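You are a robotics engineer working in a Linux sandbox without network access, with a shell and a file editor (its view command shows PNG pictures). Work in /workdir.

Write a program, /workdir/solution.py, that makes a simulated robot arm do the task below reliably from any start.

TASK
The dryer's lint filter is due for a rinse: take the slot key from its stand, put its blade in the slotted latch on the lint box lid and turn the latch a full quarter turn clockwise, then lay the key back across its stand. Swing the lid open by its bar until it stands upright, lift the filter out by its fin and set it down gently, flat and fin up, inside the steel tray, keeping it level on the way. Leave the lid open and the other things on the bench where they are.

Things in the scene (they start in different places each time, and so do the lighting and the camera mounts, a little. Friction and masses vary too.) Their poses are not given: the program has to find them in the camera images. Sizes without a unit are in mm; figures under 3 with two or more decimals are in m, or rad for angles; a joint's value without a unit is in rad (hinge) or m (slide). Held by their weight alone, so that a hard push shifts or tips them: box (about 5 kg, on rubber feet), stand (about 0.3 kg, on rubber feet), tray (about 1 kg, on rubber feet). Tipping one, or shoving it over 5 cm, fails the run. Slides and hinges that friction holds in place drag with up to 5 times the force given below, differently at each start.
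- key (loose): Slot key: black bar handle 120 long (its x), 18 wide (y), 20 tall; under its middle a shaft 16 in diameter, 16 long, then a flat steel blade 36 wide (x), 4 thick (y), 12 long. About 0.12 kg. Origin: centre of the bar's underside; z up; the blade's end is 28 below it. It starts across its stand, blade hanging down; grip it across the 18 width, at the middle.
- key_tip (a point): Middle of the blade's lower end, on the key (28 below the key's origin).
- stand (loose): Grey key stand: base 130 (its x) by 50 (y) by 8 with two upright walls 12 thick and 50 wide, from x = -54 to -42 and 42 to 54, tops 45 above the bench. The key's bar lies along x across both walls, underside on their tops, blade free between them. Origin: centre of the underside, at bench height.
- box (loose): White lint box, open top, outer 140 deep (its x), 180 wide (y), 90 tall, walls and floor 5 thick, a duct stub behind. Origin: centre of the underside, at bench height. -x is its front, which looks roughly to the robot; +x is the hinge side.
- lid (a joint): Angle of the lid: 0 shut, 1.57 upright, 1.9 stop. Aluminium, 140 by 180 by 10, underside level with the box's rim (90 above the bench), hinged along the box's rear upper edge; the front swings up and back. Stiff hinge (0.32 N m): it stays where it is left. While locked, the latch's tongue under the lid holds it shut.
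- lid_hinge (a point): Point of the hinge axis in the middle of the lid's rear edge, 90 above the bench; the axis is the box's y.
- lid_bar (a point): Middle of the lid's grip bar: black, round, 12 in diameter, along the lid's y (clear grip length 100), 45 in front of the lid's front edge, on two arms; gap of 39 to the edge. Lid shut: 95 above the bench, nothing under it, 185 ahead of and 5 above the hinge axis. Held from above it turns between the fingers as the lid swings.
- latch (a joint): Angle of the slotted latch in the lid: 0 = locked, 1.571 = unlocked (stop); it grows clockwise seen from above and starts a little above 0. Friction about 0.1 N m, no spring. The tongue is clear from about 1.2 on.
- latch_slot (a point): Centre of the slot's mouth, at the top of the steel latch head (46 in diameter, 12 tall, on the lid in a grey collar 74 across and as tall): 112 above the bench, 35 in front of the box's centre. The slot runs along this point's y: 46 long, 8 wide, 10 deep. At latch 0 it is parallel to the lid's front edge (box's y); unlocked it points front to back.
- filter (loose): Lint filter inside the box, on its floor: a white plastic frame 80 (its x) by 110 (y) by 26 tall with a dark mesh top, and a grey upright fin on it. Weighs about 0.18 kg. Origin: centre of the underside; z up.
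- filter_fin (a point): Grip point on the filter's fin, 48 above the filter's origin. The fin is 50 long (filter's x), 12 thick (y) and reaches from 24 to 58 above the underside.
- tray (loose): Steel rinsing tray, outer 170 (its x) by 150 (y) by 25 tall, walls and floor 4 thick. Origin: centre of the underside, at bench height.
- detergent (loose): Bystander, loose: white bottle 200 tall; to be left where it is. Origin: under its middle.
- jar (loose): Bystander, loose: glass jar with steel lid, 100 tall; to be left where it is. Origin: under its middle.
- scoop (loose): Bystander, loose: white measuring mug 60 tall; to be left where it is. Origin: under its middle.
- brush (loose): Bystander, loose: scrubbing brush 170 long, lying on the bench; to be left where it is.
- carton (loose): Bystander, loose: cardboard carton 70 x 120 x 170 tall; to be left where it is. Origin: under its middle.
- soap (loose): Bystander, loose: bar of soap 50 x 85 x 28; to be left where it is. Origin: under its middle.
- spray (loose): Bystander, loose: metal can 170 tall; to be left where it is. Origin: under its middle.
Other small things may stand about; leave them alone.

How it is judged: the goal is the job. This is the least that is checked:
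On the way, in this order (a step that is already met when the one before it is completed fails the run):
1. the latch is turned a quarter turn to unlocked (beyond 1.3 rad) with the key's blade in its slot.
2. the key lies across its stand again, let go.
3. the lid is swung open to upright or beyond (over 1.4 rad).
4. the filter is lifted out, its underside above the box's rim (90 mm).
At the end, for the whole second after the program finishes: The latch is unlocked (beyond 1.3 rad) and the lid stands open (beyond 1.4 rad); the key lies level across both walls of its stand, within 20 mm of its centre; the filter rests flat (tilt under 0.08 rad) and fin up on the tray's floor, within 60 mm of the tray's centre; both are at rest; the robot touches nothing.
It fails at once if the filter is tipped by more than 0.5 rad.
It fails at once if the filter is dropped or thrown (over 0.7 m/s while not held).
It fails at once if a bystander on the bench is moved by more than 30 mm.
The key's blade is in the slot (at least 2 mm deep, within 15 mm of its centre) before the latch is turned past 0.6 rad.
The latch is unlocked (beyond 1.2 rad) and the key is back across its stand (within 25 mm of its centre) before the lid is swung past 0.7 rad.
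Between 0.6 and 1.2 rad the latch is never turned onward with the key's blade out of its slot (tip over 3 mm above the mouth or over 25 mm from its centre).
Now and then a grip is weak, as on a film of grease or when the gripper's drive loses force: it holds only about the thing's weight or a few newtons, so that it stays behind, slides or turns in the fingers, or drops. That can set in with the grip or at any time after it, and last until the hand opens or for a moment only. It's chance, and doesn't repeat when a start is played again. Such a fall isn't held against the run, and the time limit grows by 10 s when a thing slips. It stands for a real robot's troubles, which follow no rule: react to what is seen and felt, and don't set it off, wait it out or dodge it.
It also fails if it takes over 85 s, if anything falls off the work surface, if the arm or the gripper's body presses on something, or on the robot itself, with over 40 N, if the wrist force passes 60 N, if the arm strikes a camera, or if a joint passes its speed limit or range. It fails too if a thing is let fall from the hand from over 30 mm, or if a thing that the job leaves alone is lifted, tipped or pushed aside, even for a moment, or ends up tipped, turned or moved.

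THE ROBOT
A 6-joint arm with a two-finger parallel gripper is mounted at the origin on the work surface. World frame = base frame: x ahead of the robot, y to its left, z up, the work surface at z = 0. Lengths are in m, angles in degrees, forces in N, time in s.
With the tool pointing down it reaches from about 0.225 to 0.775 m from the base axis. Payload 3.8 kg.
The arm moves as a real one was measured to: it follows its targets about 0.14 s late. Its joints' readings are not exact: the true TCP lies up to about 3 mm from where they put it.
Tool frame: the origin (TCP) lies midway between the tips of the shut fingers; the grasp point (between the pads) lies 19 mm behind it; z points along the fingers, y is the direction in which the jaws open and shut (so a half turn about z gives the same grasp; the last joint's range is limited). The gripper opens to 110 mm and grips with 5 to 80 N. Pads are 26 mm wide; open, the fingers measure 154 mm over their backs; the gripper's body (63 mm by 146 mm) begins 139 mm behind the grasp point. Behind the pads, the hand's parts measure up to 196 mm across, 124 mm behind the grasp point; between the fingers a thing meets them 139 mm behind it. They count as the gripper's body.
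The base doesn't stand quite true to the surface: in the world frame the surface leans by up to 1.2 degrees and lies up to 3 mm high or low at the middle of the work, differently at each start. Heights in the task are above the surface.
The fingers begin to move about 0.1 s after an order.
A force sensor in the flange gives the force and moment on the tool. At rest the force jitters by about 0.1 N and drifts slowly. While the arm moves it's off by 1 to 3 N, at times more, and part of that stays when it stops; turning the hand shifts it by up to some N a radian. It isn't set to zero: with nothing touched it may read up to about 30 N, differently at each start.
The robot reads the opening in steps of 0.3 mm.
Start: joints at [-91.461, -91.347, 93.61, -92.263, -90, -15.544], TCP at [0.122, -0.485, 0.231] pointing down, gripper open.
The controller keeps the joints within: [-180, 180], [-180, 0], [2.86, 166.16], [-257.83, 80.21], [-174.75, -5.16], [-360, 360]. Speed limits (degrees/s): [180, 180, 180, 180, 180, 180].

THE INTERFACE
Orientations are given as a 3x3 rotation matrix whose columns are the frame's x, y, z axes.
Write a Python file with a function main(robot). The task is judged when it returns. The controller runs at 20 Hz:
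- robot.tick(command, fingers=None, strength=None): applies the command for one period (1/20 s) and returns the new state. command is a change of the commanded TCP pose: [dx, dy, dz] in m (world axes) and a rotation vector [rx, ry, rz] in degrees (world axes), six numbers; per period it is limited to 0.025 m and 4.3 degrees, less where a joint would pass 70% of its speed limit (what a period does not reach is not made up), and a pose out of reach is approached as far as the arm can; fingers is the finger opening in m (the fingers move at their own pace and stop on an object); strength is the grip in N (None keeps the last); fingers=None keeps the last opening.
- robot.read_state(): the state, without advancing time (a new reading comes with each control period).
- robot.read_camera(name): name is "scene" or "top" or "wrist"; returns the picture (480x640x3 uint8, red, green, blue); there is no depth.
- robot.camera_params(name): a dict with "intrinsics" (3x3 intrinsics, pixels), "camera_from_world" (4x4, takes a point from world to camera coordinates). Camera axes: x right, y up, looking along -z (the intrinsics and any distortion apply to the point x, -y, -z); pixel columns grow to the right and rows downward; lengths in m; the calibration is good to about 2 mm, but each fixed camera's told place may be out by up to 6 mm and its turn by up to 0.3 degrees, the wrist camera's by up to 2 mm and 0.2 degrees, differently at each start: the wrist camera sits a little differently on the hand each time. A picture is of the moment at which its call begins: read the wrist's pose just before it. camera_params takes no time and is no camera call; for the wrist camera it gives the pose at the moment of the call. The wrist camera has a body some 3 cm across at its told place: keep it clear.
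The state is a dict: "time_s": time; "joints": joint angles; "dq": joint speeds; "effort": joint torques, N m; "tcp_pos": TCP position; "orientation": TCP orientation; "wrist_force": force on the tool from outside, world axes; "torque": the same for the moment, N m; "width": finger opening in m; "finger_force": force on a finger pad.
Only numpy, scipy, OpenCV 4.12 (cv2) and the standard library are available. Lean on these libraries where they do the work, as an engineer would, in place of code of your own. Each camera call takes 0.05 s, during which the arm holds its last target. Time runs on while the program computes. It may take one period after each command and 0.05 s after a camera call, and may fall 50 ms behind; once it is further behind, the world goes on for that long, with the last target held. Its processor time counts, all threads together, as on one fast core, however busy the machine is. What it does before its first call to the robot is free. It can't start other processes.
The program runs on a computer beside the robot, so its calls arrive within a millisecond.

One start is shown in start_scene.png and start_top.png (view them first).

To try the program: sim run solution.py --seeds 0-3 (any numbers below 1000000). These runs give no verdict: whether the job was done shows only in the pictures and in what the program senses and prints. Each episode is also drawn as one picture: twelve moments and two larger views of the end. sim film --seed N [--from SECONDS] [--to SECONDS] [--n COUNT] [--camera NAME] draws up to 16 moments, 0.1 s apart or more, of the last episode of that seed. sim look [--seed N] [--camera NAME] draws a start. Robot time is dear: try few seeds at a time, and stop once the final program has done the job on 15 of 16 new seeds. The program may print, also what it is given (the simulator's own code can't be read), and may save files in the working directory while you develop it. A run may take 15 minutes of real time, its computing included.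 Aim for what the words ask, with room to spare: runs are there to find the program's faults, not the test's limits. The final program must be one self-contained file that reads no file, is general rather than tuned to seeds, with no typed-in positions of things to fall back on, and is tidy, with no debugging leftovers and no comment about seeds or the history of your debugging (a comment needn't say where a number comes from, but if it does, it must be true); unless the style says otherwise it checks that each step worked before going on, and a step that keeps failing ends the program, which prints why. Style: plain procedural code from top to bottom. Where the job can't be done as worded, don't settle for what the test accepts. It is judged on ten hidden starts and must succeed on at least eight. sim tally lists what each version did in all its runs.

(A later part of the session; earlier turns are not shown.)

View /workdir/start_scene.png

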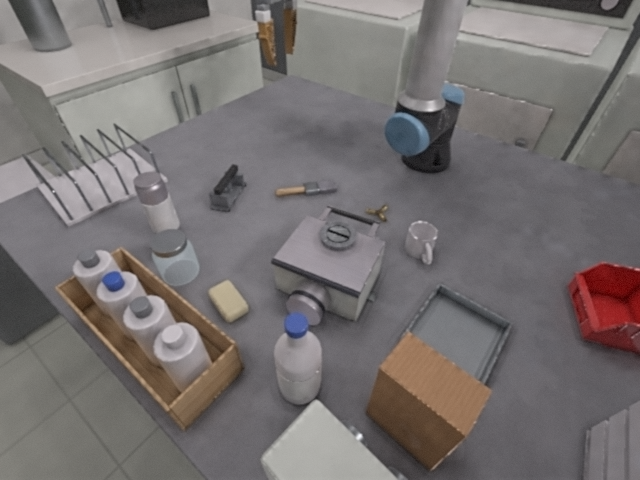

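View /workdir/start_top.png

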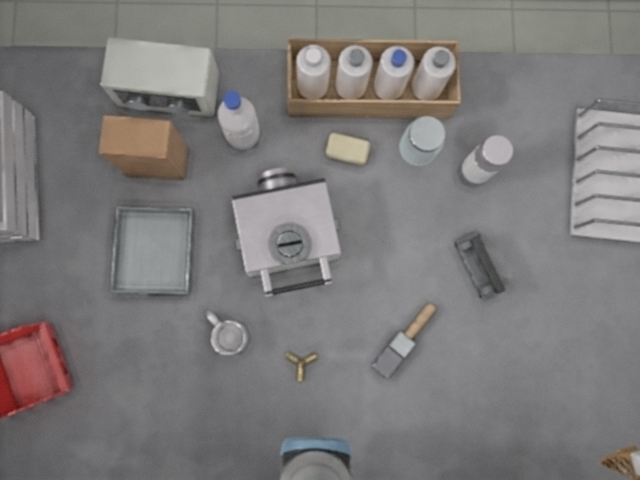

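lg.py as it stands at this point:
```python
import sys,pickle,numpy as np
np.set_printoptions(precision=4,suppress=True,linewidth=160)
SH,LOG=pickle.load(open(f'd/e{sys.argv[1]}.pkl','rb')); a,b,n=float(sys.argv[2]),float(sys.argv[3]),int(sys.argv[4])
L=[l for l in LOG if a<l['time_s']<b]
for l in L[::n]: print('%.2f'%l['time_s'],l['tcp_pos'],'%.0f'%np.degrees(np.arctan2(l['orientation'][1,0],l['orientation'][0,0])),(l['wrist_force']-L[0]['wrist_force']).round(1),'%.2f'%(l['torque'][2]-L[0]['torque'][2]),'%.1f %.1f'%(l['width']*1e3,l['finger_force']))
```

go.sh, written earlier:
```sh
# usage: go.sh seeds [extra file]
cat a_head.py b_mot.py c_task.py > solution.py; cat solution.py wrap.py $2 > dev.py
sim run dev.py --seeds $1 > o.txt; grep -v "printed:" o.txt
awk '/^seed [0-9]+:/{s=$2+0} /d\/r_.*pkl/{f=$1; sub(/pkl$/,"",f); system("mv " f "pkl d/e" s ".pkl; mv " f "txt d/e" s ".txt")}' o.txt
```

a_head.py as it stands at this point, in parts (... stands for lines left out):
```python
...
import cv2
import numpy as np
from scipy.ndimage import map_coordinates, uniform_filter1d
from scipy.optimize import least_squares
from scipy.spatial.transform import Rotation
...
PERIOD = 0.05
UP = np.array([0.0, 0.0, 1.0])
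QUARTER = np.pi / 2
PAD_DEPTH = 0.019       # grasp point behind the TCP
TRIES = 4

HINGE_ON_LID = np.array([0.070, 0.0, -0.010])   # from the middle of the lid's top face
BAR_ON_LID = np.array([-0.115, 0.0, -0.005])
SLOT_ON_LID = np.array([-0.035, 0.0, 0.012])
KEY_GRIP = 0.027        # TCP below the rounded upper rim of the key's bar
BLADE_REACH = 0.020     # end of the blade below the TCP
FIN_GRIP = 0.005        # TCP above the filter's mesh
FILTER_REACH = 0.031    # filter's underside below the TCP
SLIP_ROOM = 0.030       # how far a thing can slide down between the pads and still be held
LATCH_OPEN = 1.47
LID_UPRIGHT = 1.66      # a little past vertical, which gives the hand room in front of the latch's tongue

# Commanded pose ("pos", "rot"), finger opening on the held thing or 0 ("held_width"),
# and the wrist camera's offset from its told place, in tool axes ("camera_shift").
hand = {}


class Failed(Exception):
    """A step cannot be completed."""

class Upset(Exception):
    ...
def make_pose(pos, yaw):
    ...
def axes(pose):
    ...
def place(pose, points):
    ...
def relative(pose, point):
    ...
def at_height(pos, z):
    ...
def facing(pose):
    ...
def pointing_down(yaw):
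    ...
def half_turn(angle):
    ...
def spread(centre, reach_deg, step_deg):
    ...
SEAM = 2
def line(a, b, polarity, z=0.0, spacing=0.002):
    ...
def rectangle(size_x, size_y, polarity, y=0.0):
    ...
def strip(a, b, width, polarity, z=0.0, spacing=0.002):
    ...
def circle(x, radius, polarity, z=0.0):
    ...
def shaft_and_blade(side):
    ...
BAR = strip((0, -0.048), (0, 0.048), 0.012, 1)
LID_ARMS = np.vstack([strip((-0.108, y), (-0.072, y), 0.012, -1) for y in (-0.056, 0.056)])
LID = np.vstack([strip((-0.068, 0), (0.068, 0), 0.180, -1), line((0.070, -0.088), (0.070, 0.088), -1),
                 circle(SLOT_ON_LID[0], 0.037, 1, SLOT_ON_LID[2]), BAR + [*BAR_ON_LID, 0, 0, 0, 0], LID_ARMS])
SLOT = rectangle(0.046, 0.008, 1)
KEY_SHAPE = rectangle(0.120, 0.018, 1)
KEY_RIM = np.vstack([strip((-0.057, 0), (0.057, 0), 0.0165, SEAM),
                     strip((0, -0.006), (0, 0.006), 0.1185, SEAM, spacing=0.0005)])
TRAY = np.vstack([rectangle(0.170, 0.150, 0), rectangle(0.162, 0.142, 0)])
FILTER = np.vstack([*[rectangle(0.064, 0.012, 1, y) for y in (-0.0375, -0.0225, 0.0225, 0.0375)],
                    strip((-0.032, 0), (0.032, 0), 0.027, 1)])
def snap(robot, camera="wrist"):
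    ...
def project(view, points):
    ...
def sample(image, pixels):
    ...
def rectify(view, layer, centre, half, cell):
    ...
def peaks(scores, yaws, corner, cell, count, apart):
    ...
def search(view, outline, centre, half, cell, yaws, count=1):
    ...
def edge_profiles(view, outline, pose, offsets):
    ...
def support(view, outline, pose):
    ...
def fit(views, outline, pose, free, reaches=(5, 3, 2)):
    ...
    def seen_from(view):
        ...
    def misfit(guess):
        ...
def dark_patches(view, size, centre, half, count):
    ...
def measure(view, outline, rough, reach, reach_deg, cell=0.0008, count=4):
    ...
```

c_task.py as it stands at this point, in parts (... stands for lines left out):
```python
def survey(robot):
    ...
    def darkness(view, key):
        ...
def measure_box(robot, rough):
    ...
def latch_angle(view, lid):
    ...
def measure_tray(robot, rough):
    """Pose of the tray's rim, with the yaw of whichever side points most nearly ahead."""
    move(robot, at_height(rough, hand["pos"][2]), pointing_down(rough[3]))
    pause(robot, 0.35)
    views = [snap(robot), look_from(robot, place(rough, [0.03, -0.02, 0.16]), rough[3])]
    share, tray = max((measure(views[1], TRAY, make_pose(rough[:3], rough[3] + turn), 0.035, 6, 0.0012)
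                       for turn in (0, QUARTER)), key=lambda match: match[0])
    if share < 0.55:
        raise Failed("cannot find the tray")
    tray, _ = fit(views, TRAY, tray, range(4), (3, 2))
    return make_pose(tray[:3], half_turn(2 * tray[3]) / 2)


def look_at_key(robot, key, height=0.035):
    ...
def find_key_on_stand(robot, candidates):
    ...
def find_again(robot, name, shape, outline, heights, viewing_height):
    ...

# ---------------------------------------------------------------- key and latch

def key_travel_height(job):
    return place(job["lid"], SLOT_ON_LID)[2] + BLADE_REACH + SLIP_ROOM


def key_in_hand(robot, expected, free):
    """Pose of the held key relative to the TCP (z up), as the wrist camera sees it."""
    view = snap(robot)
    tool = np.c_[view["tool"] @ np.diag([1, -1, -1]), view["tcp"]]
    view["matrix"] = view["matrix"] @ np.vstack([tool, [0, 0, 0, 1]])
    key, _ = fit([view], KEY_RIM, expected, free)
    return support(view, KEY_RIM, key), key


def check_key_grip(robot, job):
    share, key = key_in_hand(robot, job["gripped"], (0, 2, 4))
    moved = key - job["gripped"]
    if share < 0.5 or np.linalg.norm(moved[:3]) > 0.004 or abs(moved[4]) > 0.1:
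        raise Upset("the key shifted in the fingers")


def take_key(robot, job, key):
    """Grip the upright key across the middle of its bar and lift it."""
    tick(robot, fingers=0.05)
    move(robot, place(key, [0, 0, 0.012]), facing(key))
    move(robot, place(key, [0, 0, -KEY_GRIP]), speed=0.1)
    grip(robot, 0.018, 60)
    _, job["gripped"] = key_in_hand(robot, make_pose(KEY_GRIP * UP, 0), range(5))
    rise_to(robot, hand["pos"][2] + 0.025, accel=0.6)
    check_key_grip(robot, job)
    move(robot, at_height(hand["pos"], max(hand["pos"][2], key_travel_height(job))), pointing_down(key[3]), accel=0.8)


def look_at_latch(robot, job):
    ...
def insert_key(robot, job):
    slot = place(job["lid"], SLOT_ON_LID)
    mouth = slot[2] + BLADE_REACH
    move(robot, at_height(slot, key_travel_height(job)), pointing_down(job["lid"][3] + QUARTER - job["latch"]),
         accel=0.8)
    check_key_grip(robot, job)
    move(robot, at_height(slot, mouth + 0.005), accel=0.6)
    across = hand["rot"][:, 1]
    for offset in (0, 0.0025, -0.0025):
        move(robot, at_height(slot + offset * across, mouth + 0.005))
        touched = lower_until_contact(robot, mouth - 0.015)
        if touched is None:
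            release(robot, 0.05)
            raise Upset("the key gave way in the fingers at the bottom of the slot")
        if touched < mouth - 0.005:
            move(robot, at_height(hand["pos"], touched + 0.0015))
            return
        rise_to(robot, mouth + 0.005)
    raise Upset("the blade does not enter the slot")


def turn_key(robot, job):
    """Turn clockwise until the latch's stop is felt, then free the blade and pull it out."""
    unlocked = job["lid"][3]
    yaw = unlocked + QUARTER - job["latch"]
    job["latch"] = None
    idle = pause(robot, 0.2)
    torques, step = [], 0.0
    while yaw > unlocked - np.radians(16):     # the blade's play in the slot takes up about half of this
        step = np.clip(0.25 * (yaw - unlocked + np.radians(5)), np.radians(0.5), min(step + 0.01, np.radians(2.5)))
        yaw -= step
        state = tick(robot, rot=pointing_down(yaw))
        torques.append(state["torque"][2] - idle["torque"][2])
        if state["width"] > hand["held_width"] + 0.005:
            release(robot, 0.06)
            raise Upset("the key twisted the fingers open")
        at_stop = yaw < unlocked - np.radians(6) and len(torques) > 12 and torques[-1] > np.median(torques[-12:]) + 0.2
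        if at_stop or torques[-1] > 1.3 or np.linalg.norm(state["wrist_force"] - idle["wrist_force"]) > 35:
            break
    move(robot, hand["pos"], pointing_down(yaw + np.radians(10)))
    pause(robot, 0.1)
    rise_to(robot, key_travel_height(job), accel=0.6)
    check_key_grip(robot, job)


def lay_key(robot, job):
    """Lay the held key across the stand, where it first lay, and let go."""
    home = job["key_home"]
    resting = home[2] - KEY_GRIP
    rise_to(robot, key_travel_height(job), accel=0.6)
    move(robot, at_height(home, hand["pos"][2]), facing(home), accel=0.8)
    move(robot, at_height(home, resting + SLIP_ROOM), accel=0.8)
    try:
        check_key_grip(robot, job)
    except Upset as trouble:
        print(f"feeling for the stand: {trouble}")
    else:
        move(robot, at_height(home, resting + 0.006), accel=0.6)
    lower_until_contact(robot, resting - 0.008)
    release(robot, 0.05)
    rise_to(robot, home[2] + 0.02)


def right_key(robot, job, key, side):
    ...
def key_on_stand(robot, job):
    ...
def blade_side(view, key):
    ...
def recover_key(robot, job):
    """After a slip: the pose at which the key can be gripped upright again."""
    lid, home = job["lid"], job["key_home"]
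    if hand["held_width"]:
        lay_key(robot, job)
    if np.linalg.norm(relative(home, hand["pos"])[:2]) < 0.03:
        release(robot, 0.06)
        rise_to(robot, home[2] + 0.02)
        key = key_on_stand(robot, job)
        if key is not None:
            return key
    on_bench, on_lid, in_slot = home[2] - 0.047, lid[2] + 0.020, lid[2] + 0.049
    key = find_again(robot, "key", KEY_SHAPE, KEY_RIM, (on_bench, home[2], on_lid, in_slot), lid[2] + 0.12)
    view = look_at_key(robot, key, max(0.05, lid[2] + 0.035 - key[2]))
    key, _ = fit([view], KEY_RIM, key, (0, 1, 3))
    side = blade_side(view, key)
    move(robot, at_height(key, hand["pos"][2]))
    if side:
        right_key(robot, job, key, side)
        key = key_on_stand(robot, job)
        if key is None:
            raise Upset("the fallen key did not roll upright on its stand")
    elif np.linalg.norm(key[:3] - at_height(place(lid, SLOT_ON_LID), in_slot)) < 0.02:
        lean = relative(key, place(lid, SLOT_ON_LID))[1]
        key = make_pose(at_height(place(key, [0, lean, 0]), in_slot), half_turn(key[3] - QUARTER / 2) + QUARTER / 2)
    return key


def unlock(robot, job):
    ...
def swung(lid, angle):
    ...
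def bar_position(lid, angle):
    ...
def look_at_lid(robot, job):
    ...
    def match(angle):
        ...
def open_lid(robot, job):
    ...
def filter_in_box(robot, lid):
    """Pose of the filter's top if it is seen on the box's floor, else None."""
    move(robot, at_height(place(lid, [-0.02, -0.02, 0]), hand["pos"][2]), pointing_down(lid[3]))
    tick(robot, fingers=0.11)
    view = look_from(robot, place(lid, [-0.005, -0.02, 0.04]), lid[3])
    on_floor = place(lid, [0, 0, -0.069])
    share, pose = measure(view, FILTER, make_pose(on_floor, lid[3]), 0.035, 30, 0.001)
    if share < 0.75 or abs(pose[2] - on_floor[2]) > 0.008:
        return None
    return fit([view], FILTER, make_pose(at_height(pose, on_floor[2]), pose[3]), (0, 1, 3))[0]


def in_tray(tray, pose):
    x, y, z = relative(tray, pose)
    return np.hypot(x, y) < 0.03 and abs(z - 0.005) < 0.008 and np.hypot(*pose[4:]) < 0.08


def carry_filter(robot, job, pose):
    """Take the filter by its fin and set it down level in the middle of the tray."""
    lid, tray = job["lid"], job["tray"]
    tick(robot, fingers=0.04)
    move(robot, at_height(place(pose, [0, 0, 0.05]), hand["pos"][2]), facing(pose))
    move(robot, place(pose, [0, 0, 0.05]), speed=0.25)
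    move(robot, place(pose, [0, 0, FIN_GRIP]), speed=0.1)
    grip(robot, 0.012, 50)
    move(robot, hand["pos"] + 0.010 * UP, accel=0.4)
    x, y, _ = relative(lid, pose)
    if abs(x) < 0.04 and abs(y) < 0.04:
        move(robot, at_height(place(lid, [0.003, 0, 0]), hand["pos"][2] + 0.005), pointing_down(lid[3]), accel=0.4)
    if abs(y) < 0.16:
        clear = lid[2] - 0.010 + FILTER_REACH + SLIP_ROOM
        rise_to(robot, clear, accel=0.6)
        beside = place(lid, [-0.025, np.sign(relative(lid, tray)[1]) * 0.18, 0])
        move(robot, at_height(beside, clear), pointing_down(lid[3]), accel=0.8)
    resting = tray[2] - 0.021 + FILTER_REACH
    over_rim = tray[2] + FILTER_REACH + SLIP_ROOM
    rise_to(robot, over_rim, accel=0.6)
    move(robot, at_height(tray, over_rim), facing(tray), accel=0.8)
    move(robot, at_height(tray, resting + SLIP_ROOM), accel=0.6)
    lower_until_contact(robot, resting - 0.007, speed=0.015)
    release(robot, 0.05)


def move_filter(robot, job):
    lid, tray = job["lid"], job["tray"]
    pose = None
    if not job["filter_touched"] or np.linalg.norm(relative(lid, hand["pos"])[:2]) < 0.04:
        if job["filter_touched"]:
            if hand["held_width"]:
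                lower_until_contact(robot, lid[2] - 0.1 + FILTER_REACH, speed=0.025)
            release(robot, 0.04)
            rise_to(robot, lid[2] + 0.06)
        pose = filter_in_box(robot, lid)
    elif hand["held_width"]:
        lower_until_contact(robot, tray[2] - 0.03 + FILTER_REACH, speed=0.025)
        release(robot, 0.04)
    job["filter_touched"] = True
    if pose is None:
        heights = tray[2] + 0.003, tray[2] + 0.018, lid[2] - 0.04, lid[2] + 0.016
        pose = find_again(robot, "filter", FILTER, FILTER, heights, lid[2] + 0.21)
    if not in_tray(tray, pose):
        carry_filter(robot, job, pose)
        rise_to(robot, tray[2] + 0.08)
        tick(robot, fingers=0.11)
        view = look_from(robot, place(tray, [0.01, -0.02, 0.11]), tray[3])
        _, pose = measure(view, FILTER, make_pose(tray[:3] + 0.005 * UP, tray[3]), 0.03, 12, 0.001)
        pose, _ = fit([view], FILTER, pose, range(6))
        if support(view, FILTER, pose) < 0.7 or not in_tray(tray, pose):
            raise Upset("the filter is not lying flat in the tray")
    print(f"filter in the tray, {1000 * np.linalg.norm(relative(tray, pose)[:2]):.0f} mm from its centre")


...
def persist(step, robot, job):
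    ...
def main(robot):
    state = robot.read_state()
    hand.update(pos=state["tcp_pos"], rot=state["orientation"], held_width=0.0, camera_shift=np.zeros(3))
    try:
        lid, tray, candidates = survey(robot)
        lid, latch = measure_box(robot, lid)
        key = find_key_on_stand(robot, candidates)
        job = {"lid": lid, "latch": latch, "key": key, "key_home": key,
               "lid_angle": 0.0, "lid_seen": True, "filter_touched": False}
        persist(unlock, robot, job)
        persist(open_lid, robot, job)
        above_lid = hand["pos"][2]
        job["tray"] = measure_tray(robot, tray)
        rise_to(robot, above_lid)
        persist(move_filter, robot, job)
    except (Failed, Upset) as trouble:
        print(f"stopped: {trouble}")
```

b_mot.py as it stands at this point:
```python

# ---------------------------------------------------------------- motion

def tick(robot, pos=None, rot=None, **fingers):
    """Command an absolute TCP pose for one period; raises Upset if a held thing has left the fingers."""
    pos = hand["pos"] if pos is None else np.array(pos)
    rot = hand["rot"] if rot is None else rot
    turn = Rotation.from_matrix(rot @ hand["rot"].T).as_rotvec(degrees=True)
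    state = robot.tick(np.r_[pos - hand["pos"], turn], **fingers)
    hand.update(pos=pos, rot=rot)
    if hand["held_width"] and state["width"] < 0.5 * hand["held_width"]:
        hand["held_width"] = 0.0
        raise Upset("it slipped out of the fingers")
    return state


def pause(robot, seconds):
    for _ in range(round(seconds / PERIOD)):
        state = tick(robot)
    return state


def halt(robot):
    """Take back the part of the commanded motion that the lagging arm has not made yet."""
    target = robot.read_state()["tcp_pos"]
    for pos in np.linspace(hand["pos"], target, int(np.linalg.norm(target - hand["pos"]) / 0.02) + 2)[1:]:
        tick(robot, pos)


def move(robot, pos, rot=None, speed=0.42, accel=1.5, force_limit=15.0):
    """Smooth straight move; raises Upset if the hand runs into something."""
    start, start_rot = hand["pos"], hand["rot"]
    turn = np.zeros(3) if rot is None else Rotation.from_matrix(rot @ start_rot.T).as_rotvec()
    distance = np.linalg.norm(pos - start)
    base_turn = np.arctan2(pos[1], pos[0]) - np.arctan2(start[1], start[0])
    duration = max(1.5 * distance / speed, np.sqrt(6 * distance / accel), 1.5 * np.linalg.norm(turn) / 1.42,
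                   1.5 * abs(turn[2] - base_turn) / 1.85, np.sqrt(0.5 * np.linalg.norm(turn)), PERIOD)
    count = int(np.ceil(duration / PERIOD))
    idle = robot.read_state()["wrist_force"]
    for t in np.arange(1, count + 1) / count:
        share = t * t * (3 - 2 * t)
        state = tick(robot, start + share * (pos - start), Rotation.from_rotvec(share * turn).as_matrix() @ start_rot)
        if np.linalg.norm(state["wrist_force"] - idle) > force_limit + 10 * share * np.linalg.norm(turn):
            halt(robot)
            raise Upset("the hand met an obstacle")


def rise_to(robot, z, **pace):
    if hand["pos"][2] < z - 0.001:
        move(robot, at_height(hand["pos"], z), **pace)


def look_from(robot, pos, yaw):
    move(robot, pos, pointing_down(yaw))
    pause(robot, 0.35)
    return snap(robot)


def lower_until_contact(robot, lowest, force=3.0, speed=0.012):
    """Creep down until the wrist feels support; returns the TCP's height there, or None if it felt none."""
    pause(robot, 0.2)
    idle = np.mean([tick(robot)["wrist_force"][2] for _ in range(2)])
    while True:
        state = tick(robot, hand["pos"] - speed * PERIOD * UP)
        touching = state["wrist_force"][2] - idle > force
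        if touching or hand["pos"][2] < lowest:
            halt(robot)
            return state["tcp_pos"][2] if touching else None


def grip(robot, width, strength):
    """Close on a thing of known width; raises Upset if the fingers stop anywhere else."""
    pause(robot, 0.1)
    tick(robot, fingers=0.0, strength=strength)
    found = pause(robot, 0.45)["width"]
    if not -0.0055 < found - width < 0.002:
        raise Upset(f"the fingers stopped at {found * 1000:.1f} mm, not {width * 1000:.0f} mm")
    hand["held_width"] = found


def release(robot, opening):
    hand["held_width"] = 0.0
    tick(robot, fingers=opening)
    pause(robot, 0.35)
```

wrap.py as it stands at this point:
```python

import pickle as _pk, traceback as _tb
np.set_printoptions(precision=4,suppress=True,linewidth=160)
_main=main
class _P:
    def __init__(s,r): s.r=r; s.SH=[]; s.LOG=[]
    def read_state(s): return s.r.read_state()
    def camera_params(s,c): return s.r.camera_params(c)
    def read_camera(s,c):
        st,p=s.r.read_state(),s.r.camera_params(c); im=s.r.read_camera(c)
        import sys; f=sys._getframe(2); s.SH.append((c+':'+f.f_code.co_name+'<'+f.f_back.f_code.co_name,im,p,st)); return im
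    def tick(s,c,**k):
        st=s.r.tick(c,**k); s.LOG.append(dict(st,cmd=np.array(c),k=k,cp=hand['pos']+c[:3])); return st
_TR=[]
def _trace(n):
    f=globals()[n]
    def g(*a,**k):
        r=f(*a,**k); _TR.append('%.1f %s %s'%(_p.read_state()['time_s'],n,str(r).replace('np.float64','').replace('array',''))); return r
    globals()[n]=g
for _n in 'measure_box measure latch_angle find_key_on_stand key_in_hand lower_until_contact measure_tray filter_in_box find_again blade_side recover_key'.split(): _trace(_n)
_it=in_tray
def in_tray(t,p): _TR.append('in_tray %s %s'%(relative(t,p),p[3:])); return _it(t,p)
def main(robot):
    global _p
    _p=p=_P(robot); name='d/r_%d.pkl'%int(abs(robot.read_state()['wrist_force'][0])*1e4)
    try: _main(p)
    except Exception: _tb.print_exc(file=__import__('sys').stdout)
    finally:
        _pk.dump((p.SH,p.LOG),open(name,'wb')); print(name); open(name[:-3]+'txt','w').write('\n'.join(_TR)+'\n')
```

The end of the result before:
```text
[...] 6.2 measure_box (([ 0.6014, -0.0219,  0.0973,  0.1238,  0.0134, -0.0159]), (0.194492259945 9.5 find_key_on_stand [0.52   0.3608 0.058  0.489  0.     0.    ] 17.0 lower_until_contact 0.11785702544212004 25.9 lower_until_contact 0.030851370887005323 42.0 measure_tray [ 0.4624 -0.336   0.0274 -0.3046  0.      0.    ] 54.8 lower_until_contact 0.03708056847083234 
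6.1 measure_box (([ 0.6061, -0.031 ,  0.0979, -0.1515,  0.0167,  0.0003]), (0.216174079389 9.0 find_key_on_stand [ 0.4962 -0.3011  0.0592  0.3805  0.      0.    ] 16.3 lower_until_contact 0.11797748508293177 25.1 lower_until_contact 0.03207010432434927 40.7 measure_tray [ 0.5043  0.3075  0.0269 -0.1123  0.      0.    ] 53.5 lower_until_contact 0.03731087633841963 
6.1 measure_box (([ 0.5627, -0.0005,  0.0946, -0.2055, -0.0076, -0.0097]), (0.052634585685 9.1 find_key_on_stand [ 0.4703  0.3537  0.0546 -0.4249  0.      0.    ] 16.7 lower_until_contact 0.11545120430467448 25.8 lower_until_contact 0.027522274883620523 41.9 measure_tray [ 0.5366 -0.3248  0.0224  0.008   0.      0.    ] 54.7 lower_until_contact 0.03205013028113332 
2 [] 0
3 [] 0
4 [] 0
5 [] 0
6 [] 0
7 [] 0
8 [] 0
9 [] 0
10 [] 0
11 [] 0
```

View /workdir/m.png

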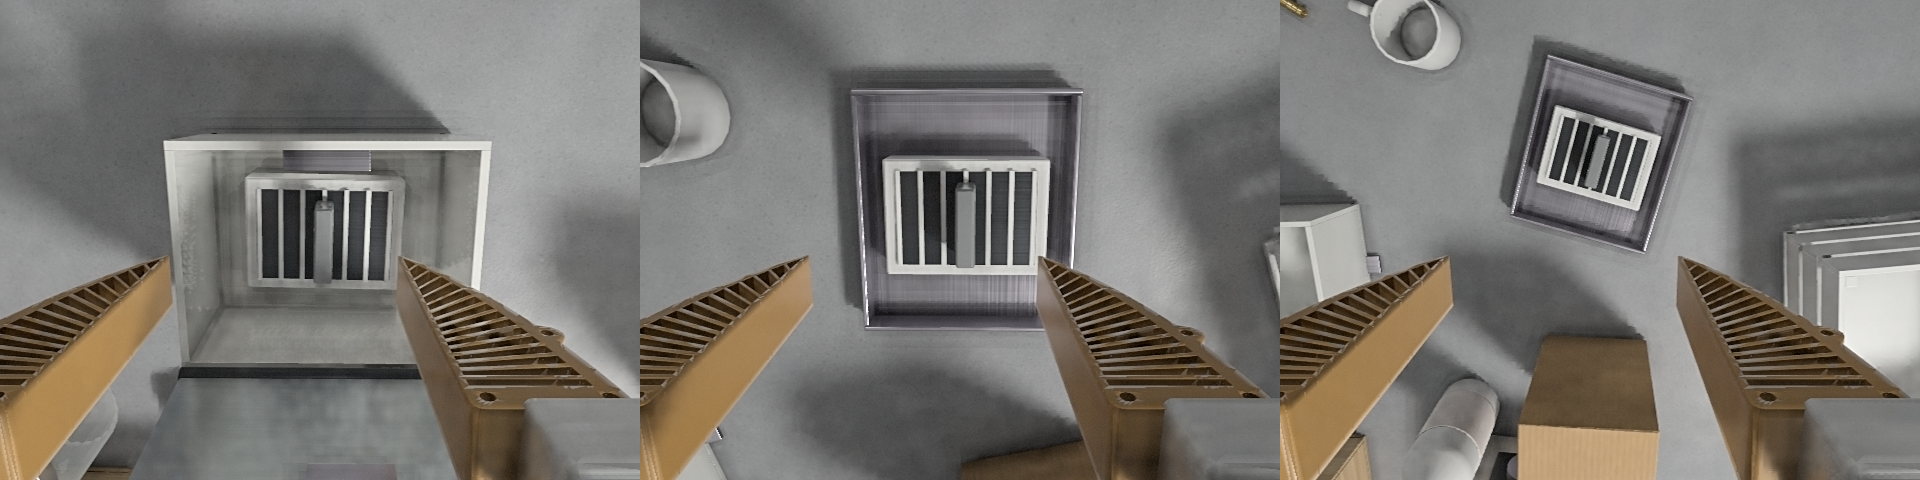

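```bash
cd /workdir; sed -i 's/^BLADE_REACH = 0.020 /BLADE_REACH = 0.0185/' a_head.py; sed -i 's/mouth - 0.015)/mouth - 0.0165)/; s/abs(z - 0.005) < 0.008/abs(z - 0.005) < 0.016/; s/resting - 0.007, speed/resting - 0.012, speed/; s/mouth + 0.005/mouth + 0.006/g' c_task.py
cat > inj.sh <<'E'
# seed, function during which to let go, delay, duration
cat > inj.py <<F
_t0=_P.tick
def _tick(s,c,**k):
    import sys; f=sys._getframe(); names=set()
    while f: names.add(f.f_code.co_name); f=f.f_back
    t=s.r.read_state()['time_s']; d=s.__dict__
    if '$2' in names and hand['held_width']: d.setdefault('t0',t)
    if 't0' in d and t>=d['t0']+$3 and 'o' not in d: d['o']=t; k=dict(k,fingers=hand['held_width']+.008); print('INJECT',round(t,2),s.r.read_state()['tcp_pos'])
    elif 'o' in d and t>d['o']+$4 and 'c' not in d:
        d['c']=1
        if hand['held_width']: k=dict(k,fingers=0.0)
    return _t0(s,c,**k)
_P.tick=_tick
F
bash go.sh $1 inj.py | grep -v -E "pkl|^1 run"
E
bash inj.sh 20 take_key 0 0.9; bash inj.sh 21 turn_key 1.2 0.3;  bash inj.sh 22 open_lid 1.0 0.8; bash inj.sh 23 carry_filter 0 1.6; bash inj.sh 24 insert_key 0.6 0.3
```

```text
seed 20: ran (61.48 s, 2.08 s of it while the program computed)
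  peaks (forces smoothed over 0.04 s; joint_speed as a share of its limit): {'wrist_N': 12.42, 'joint_speed': 0.6}
    INJECT 11.02 [0.4937 0.2993 0.0299]
    unlock, at 11.6 s: the key shifted in the fingers
    unlock, at 12.2 s: it slipped out of the fingers
    latch at 1.59 rad, key back on its stand
    lid at 1.65 rad
    filter in the tray, 1 mm from its centre
seed 20 drawn, picture: /workdir/pics/film_34_20.png
seed 21: ran (71.73 s, 3.17 s of it while the program computed)
  peaks (forces smoothed over 0.04 s; joint_speed as a share of its limit): {'wrist_N': 12.26, 'joint_speed': 0.58}
    INJECT 18.18 [0.5635 0.0171 0.1211]
    unlock, at 18.8 s: the key twisted the fingers open
    latch at 1.58 rad, key back on its stand
    lid at 1.62 rad
    filter in the tray, 2 mm from its centre
seed 21 drawn, picture: /workdir/pics/film_35_21.png
seed 22: ran (57.88 s, 1.88 s of it while the program computed)
  peaks (forces smoothed over 0.04 s; joint_speed as a share of its limit): {'wrist_N': 29.17, 'joint_speed': 0.43}
    latch at 1.58 rad, key back on its stand
    INJECT 32.72 [0.4705 0.0387 0.1018]
    lid at 1.64 rad
    filter in the tray, 0 mm from its centre
seed 22 drawn, picture: /workdir/pics/film_36_22.png
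seed 23: ran (63.98 s, 2.08 s of it while the program computed)
  peaks (forces smoothed over 0.04 s; joint_speed as a share of its limit): {'wrist_N': 13.05, 'joint_speed': 0.43}
    latch at 1.57 rad, key back on its stand
    lid at 1.65 rad
    INJECT 47.58 [0.598  0.015  0.0384]
    move_filter, at 49.4 s: it slipped out of the fingers
    filter in the tray, 1 mm from its centre
seed 23 drawn, picture: /workdir/pics/film_37_23.png
seed 24: ran (80.58 s, 3.23 s of it while the program computed)
  peaks (forces smoothed over 0.04 s; joint_speed as a share of its limit): {'wrist_N': 15.4, 'joint_speed': 0.45}
    INJECT 13.07 [ 0.5202 -0.2728  0.1587]
    unlock, at 13.6 s: it slipped out of the fingers
    latch at 1.57 rad, key back on its stand
    lid at 1.65 rad
    filter in the tray, 0 mm from its centre
seed 24 drawn, picture: /workdir/pics/film_38_24.png
```

```bash
cd /workdir; sed -n 5,22p d/e24.txt; echo; sed -n 8,22p d/e21.txt; sim film --seed 24 --from 13 --to 33 --n 16 --camera wrist
```

```text
9.2 find_key_on_stand [ 0.5178 -0.3094  0.0552 -0.5377  0.      0.    ]
11.0 key_in_hand ((1.0), ([-0.0001, -0.0008,  0.019 , -0.0103,  0.068 ,  0.    ]))
11.6 key_in_hand ((1.0), ([-0.0002, -0.0008,  0.0196, -0.0103,  0.0679,  0.    ]))
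17.8 find_again [ 0.519  -0.1812  0.0111 -0.0443  0.0575  0.    ]
18.8 blade_side -1
21.6 lower_until_contact None
26.8 lower_until_contact 0.04259749110116452
31.0 measure ((1.0), ([ 0.5159, -0.3119,  0.0554, -0.5313,  0.    ,  0.    ]))
31.0 blade_side 0
31.0 recover_key [ 0.5159 -0.3119  0.0554 -0.5313  0.      0.    ]
32.8 key_in_hand ((0.9876543209876543), ([-0.0005, -0.0013,  0.016 , -0.0198,  0.1411,  0.    ]))
33.4 key_in_hand ((0.9753086419753086), ([-0.0005, -0.0013,  0.0162, -0.0198,  0.143 ,  0.    ]))
36.5 key_in_hand ((1.0), ([-0.0001, -0.0013,  0.017 , -0.0198,  0.1154,  0.    ]))
38.9 lower_until_contact 0.1183983254144988
43.0 key_in_hand ((1.0), ([-0.0006, -0.0013,  0.0175, -0.0198,  0.1377,  0.    ]))
43.9 latch_angle 1.571685134888016
46.3 key_in_hand ((0.9876543209876543), ([-0.0006, -0.0013,  0.0172, -0.0198,  0.1372,  0.    ]))
47.8 lower_until_contact 0.028306613555326314

14.5 key_in_hand ((1.0), ([ 0.0004, -0.0009,  0.0207,  0.0097, -0.0899,  0.    ]))
16.9 lower_until_contact 0.11974534479847986
22.8 find_again [0.5637 0.0167 0.1462 0.5102 0.0013 0.    ]
23.8 blade_side 0
24.3 recover_key [0.5633 0.0169 0.148  0.5091 0.     0.    ]
26.0 key_in_hand ((0.9101123595505618), ([-0.002 , -0.003 ,  0.0057, -0.0448,  0.3031,  0.    ]))
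26.5 key_in_hand ((0.898876404494382), ([-0.002 , -0.003 ,  0.0059, -0.0448,  0.2991,  0.    ]))
28.0 latch_angle 0.7951763252946923
28.9 key_in_hand ((0.8876404494382022), ([-0.0024, -0.003 ,  0.0066, -0.0448,  0.3048,  0.    ]))
31.2 lower_until_contact 0.12083215635613272
34.5 key_in_hand ((0.8876404494382022), ([-0.002 , -0.003 ,  0.0055, -0.0448,  0.3202,  0.    ]))
35.4 latch_angle 1.5770028996510312
37.9 key_in_hand ((0.9318181818181818), ([-0.0023, -0.003 ,  0.0062, -0.0448,  0.3057,  0.    ]))
39.2 lower_until_contact 0.03425610336374202
41.0 measure ((1.0), ([ 0.5137,  0.3638,  0.0607, -0.4927,  0.    ,  0.    ]))
picture: /workdir/pics/part_1_24.png
```

View /workdir/pics/part_1_24.png

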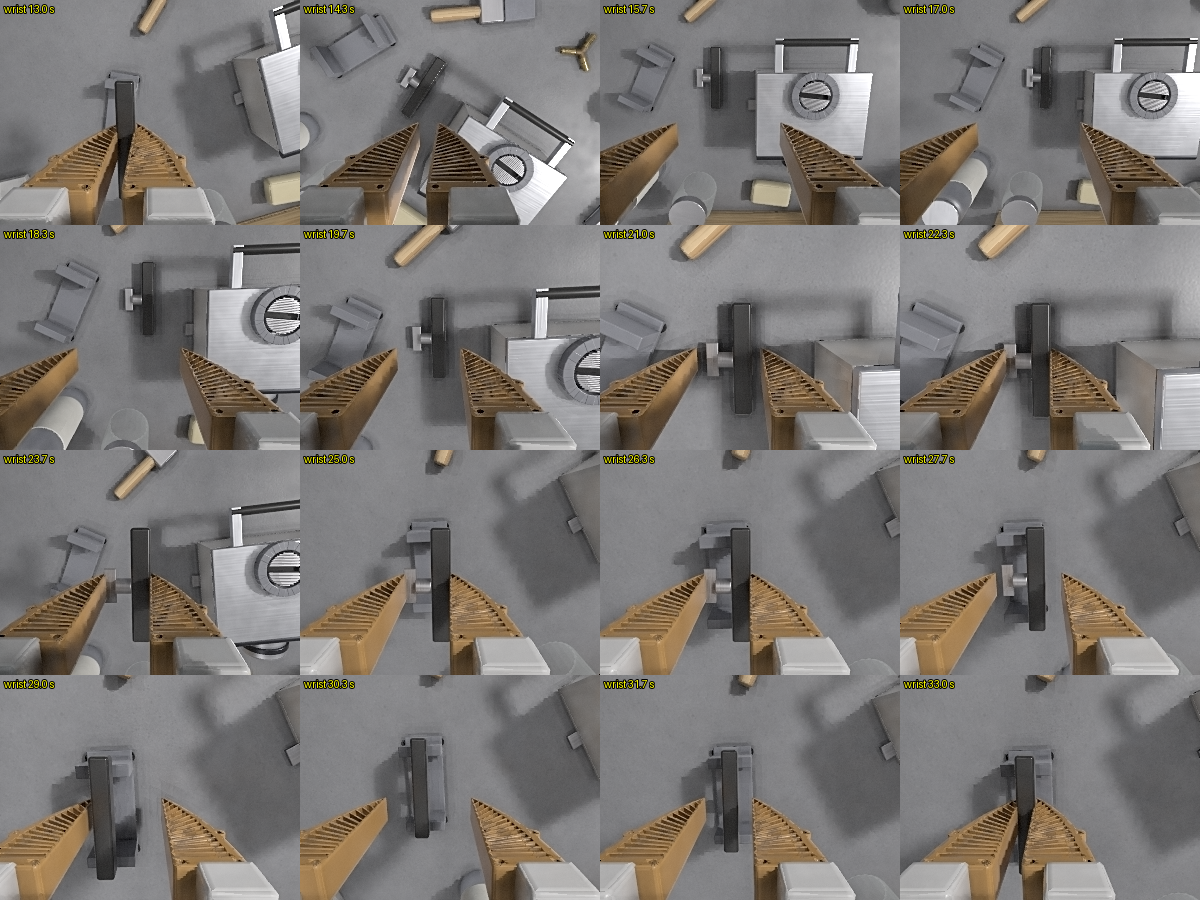

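```bash
cd /workdir; python3 - <<'E'
s=open('c_task.py').read()
a=s.index("def key_in_hand"); b=s.index("def take_key"); s=s[:a]+s[b:]
s=s.replace("check_key_grip(robot, job)","check_grip(robot)")
s=s.replace('''    _, job["gripped"] = key_in_hand(robot, make_pose(KEY_GRIP * UP, 0), range(5))\n''','''    note_grip(robot, KEY_RIM, KEY_GRIP)\n''')
s=s.replace('''    rise_to(robot, key_travel_height(job), accel=0.6)
    move(robot, at_height(home, hand["pos"][2]), facing(home), accel=0.8)
    move(robot, at_height(home, resting + SLIP_ROOM), accel=0.8)
''','''    if not hand_over(home, 0.02):
        rise_to(robot, key_travel_height(job), accel=0.6)
        move(robot, at_height(home, hand["pos"][2]), facing(home), accel=0.8)
    move(robot, at_height(home, resting + SLIP_ROOM), facing(home), accel=0.8)
''')
s=s.replace('''np.linalg.norm(relative(home, hand["pos"])[:2]) < 0.03''','hand_over(home, 0.03)')
s=s.replace('''    grip(robot, 0.012, 50)\n''','''    grip(robot, 0.012, 50)\n    note_grip(robot, FILTER, -FIN_GRIP)\n''')
s=s.replace('''        rise_to(robot, clear, accel=0.6)\n''','''        rise_to(robot, clear, accel=0.6)\n        check_grip(robot)\n''')
s=s.replace('''    move(robot, hand["pos"] + 0.010 * UP, accel=0.4)''','''    job["filter_height"] = hand["pos"][2]
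    move(robot, hand["pos"] + 0.010 * UP, accel=0.4)''')
a=s.index("def move_filter"); b=s.index("    if not in_tray(tray, pose):")
s=s[:a]+'''def move_filter(robot, job):
    lid, tray = job["lid"], job["tray"]
    if hand["held_width"]:
        move(robot, at_height(hand["pos"], min(hand["pos"][2], job["filter_height"] + SLIP_ROOM)), speed=0.1)
        lower_until_contact(robot, job["filter_height"] - 0.008, speed=0.02)
        release(robot, 0.04)
    pose = filter_in_box(robot, lid) if hand_over(lid, 0.04) else None
    if pose is None:
        heights = tray[2] + 0.003, tray[2] + 0.018, lid[2] - 0.04, lid[2] + 0.016
        pose = find_again(robot, "filter", FILTER, FILTER, heights, lid[2] + 0.21)
'''+s[b:]
s=s.replace('''    move(robot, at_height(place(lid, [-0.02, -0.02, 0]), hand["pos"][2]), pointing_down(lid[3]))
    tick(robot, fingers=0.11)
''','''    if robot.read_state()["width"] < 0.03:
        release(robot, 0.04)
    rise_to(robot, lid[2] + 0.02)
    tick(robot, fingers=0.11)
''')
s=s.replace('''        rise_to(robot, above_lid)
''','''        move(robot, at_height(place(lid, [-0.02, -0.02, 0]), hand["pos"][2]), pointing_down(lid[3]))
''').replace('''        above_lid = hand["pos"][2]\n''','').replace(', "filter_touched": False','')
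s=s.replace('''    views = [snap(robot), look_from(robot, place(rough, [0.03, -0.02, 0.16]), rough[3])]''','''    views = [snap(robot), look_from(robot, place(rough, [0.0, -0.02, 0.19]), rough[3])]''')
open('c_task.py','w').write(s)

s=open('b_mot.py').read()
s=s.replace('''    found = pause(robot, 0.45)["width"]
''','''    state = pause(robot, 0.45)
    found = state["width"]
''').replace('''    hand["held_width"] = found
''','''    if state["finger_force"] < 0.5 * strength:
        raise Upset("the fingers do not build up their force")
    hand.update(held_width=found, strength=strength)


def view_of_hand(robot):
    """A wrist picture in whose frame the TCP is the origin and the fingers point down."""
    view = snap(robot)
    tool = np.c_[view["tool"] @ np.diag([1, -1, -1]), view["tcp"]]
    return dict(view, matrix=view["matrix"] @ np.vstack([tool, [0, 0, 0, 1]]))


def note_grip(robot, outline, height):
    """Remember how the thing just gripped, with its outline `height` above the TCP, sits in the fingers."""
    view = view_of_hand(robot)
    pose, _ = fit([view], outline, make_pose(height * UP, 0), (0, 1, 3))
    pose, _ = fit([view], outline, pose, (0, 2, 4))
    hand["grip_look"] = outline, pose, support(view, outline, pose)


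def check_grip(robot):
    """Raises Upset if the held thing has slid or turned since note_grip, or the fingers have lost force."""
    outline, before, share = hand["grip_look"]
    view = view_of_hand(robot)
    pose, _ = fit([view], outline, before, (0, 2, 4))
    moved = pose - before
    if support(view, outline, pose) < 0.6 * share or np.linalg.norm(moved[:3]) > 0.004 or abs(moved[4]) > 0.1:
        raise Upset("it shifted in the fingers")
    if robot.read_state()["finger_force"] < 0.5 * hand["strength"]:
        raise Upset("the fingers lost their force")
''').replace('''def look_from(''','''def hand_over(pose, within):
    return np.linalg.norm(hand["pos"][:2] - pose[:2]) < within


def look_from(''')
open('b_mot.py','w').write(s)
s=open('a_head.py').read()
s=s.replace("TRIES = 4","TRIES = 5").replace('''# Commanded pose ("pos", "rot"), finger opening on the held thing or 0 ("held_width"),
# and the wrist camera's offset from its told place, in tool axes ("camera_shift").''','''# The commanded pose ("pos", "rot"); the present grip ("held_width", 0 when empty, "strength", "grip_look");
# the wrist camera's offset from its told place, in tool axes ("camera_shift").''')
open('a_head.py','w').write(s)
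s=open('wrap.py').read().replace(" key_in_hand "," ").replace("_it=in_tray",'''_fit=fit
def fit(v,o,p,free,*a):
    r=_fit(v,o,p,free,*a)
    if tuple(free)==(0,2,4): _TR.append('%.1f inhand %s %.2f'%(_p.read_state()['time_s'],(r[0]-p)[[0,2,4]],support(v[0],o,r[0])))
    return r
_it=in_tray''')
open('wrap.py','w').write(s)
E
bash inj.sh 25 open_lid 0.6 2.0; bash inj.sh 26 insert_key 1.5 0.3; bash inj.sh 27 carry_filter 3.1 0.3; grep inhand d/e25.txt; sed -n 8,24p d/e26.txt; tail -14 d/e27.txt
```

```text
seed 25: ran (65.18 s, 1.93 s of it while the program computed)
  peaks (forces smoothed over 0.04 s; joint_speed as a share of its limit): {'wrist_N': 17.38, 'joint_speed': 0.45}
    latch at 1.58 rad, key back on its stand
    INJECT 30.71 [ 0.4517 -0.0444  0.0844]
    open_lid, at 33.0 s: it slipped out of the fingers
    lid at 1.62 rad
    filter in the tray, 1 mm from its centre
seed 25 drawn, picture: /workdir/pics/film_39_25.png
seed 26: ran (35.84 s, 5.44 s of it while the program computed)
  peaks (forces smoothed over 0.04 s; joint_speed as a share of its limit): {'wrist_N': 21.42, 'joint_speed': 0.59}
    INJECT 13.82 [0.5423 0.0558 0.1575]
    unlock, at 14.4 s: it shifted in the fingers
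    unlock, at 17.3 s: the hand met an obstacle
    unlock, at 17.4 s: the hand met an obstacle
    unlock, at 17.7 s: the hand met an obstacle
    feeling for the stand: it shifted in the fingers
    stopped: cannot find the key again
seed 26 drawn, picture: /workdir/pics/film_40_26.png
seed 27: ran (62.6 s, 1.35 s of it while the program computed)
  peaks (forces smoothed over 0.04 s; joint_speed as a share of its limit): {'wrist_N': 13.8, 'joint_speed': 0.44}
    latch at 1.57 rad, key back on its stand
    open_lid, at 38.5 s: the lid stands at only 1.33 rad
    open_lid, at 41.9 s: the fingers stopped at 0.3 mm, not 12 mm
    open_lid, at 48.2 s: the fingers stopped at 0.3 mm, not 12 mm
    open_lid, at 54.8 s: the fingers stopped at 0.3 mm, not 12 mm
    open_lid, at 61.3 s: the fingers stopped at 0.3 mm, not 12 mm
    stopped: open_lid went wrong 5 times
seed 27 drawn, picture: /workdir/pics/film_41_27.png
10.7 inhand [ 0.0001 -0.0003 -0.0108] 1.00
11.2 inhand [-0.      0.0005 -0.0036] 1.00
13.7 inhand [-0.0001  0.0009  0.0161] 1.00
20.3 inhand [0.0009 0.0009 0.0147] 0.98
23.5 inhand [-0.0001  0.0008  0.0046] 1.00
54.6 inhand [-0.0007  0.0038 -0.0025] 0.97
56.4 inhand [ 0.0001 -0.0003 -0.002 ] 0.96
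14.4 inhand [-0.003   0.0054  0.1642] 0.60
18.0 inhand [-0.0052  0.0026  0.2264] 0.65
21.1 lower_until_contact 0.02915554981987132
23.3 measure ((0.4567901234567901), ([ 0.5067,  0.3243,  0.0535, -0.4109,  0.    ,  0.    ]))
6.0 measure_box (([ 0.5906, -0.0211,  0.1   , -0.0777, -0.0068,  0.0055]), (0.225866718539119))
7.8 measure ((0.9753086419753086), ([ 0.486 , -0.3098,  0.0557, -0.3344,  0.    ,  0.    ]))
9.1 measure ((0.9938271604938271), ([ 0.4859, -0.3091,  0.0585, -0.3329,  0.    ,  0.    ]))
9.1 find_key_on_stand [ 0.4859 -0.3092  0.0582 -0.333   0.      0.    ]
10.8 inhand [ 0.0001  0.0003 -0.023 ] 1.00
11.4 inhand [-0.0001  0.0004  0.004 ] 1.00
14.1 inhand [0.0001 0.0005 0.009 ] 1.00
16.4 lower_until_contact 0.12044008246059136
20.3 inhand [-0.0001  0.0009  0.0178] 1.00
21.2 latch_angle 1.5678319560794662
23.6 inhand [-0.0001  0.0006  0.0056] 1.00
25.1 lower_until_contact 0.03105043208548836
26.9 measure ((0.9872611464968153), ([ 0.4861, -0.3099,  0.058 , -0.332 ,  0.    ,  0.    ]))
26.9 blade_side 0
```

```bash
cd /workdir; python3 lg.py 27 30.5 37 6; python3 - <<'E'
import pickle,numpy as np,cv2
SH,L=pickle.load(open('d/e27.pkl','rb')); a=[s[1][...,::-1] for s in SH if 'look_at_lid' in s[0]][:2]
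SH,L=pickle.load(open('d/e26.pkl','rb')); b=[s[1][...,::-1] for s in SH if s[3]['time_s']>14][:4]
im=a+b; cv2.imwrite('m.png',np.vstack([np.hstack(im[:3]),np.hstack(im[3:])]))
E
python3 lg.py 26 13.7 22 6
```

View /workdir/m.png

```text
30.55 [ 0.476  -0.0122  0.0752] 86 [0. 0. 0.] 0.00 27.0 0.0
30.85 [ 0.4757 -0.0122  0.0752] 86 [-3.9  0.6  2.5] 0.03 8.7 30.0
31.15 [ 0.4756 -0.0121  0.0754] 86 [ 1.  -0.2 -7.5] 0.00 8.7 30.0
31.45 [ 0.4758 -0.0122  0.0814] 86 [ 1.  -1.4 -8.3] 0.01 8.7 30.0
31.75 [ 0.477  -0.0125  0.095 ] 86 [-1.  -0.3 -7.9] 0.00 8.7 30.0
32.05 [ 0.4804 -0.013   0.1145] 86 [-3.9 -1.  -7.6] 0.01 8.7 30.0
32.35 [ 0.4876 -0.0138  0.1383] 86 [-7.  -1.3 -7.5] 0.02 8.7 30.0
32.65 [ 0.5    -0.0151  0.1643] 86 [-5.4 -0.6 -6.4] 0.01 8.7 30.0
32.95 [ 0.5178 -0.0167  0.19  ] 86 [-7.  -0.2 -4.5] 0.01 8.7 30.2
33.25 [ 0.5405 -0.0188  0.2129] 86 [-7.5 -0.5 -4.1] 0.02 8.7 30.2
33.55 [ 0.5667 -0.021   0.2314] 86 [-6.4 -0.1 -4.6] 0.01 8.7 30.1
33.85 [ 0.5943 -0.0233  0.2446] 86 [-8.5  1.  -1.3] 0.02 9.0 30.0
34.15 [ 0.6211 -0.0254  0.2536] 86 [-10.4   0.7   8.6] 0.01 8.7 30.1
34.45 [ 0.6446 -0.0273  0.2579] 86 [-8.   0.7  6.8] 0.00 8.7 30.2
34.75 [ 0.663  -0.0287  0.2592] 86 [-6.9  1.2  7.6] 0.01 8.7 30.2
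35.05 [ 0.6748 -0.0296  0.2592] 86 [-6.1  1.2  5.9] -0.01 8.7 30.2
35.35 [ 0.6788 -0.0299  0.2591] 86 [-6.6  0.9  4.3] 0.02 8.7 30.2
35.65 [ 0.6792 -0.0299  0.2592] 86 [-5.8  0.4  5.1] 0.02 23.1 2.7
35.95 [ 0.679  -0.0298  0.2609] 86 [-3.3  0.5 -4.6] 0.01 24.1 1.8
36.25 [ 0.6799 -0.03    0.3005] 86 [0.6 0.5 0.1] -0.01 24.1 0.0
36.55 [ 0.6794 -0.0299  0.319 ] 85 [ 0.  -0.4 -0.3] -0.01 69.7 0.0
36.85 [ 0.676  -0.0295  0.3194] 74 [-1.1 -1.   1. ] -0.00 109.8 0.0
13.72 [0.5411 0.0799 0.1576] 50 [0. 0. 0.] 0.00 15.7 60.0
14.02 [0.5446 0.0139 0.1576] 69 [-1.5  1.7  0.9] -0.02 22.5 0.0
14.32 [ 0.5465 -0.0246  0.1576] 81 [-0.4  0.8  1.2] -0.01 17.0 58.9
14.67 [ 0.5464 -0.0222  0.1576] 80 [-1.  -1.   1.7] -0.06 17.0 58.7
14.97 [0.5442 0.02   0.1576] 68 [ 0.1 -0.7  1. ] -0.01 17.0 58.6
15.27 [0.5405 0.0882 0.1575] 48 [-1.  -0.4 -1.1] 0.00 17.0 58.6
15.57 [0.5361 0.1677 0.1575] 25 [ 0.  -1.3  1.9] 0.04 17.0 58.6
15.87 [0.5317 0.2441 0.1575] 3 [-1.6  0.2  0.3] -0.00 17.0 58.6
16.17 [0.5282 0.3026 0.1575] -14 [-0.6 -0.4  0.7] -0.01 17.0 58.6
16.47 [0.5266 0.3289 0.1572] -22 [-0.8  0.8  0.7] -0.09 17.0 58.6
16.77 [0.5267 0.3306 0.1356] -22 [-1.5 -0.1  0.5] -0.07 17.0 58.6
17.07 [0.5271 0.3307 0.0901] -22 [ 1.5 -0.7  6.5] -0.06 16.4 59.7
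17.37 [0.5276 0.3309 0.0684] -22 [1.  0.3 4.1] -0.08 15.1 60.0
17.67 [0.5279 0.3313 0.0658] -22 [-5.   1.8 20. ] -0.06 15.1 60.0
17.97 [0.528  0.3315 0.0633] -22 [-4.7  2.2 18.8] -0.05 15.1 60.0
18.32 [0.5274 0.3313 0.0602] -22 [-5.2  2.9 18.5] -0.05 15.1 60.0
18.62 [0.5273 0.3312 0.0581] -22 [-4.2  2.2 16.7] -0.05 15.1 60.0
18.92 [0.5273 0.3312 0.0544] -22 [-4.4  2.1 17.3] -0.04 15.1 60.0
19.22 [0.5273 0.3308 0.0505] -22 [ 0.6  0.9 -0.4] -0.09 15.1 60.0
19.52 [0.5268 0.3304 0.0458] -22 [ 0.3 -0.4  1.9] -0.05 15.1 60.0
19.82 [0.5267 0.3304 0.0421] -22 [ 0.6 -0.6  1.1] -0.05 15.1 60.0
20.12 [0.5267 0.3304 0.0385] -22 [0.7 0.1 1.3] -0.06 15.1 60.0
20.42 [0.5267 0.3304 0.0349] -22 [ 0.8 -0.2  0.6] -0.08 15.1 60.0
20.72 [0.5267 0.3305 0.0315] -22 [-1.2 -0.6  5.5] -0.08 15.1 60.0
21.02 [0.5271 0.3307 0.0292] -22 [-9.1 -2.4 21.5] -0.20 15.1 60.0
21.32 [0.5271 0.3308 0.0291] -22 [-0.5  0.7  1.7] -0.07 46.2 0.0
21.62 [0.5269 0.3307 0.0309] -22 [-0.5  0.  -0.1] -0.06 50.1 0.0
21.92 [0.5273 0.3308 0.0647] -22 [-0.7 -0.2  3.5] -0.07 50.1 0.0
```

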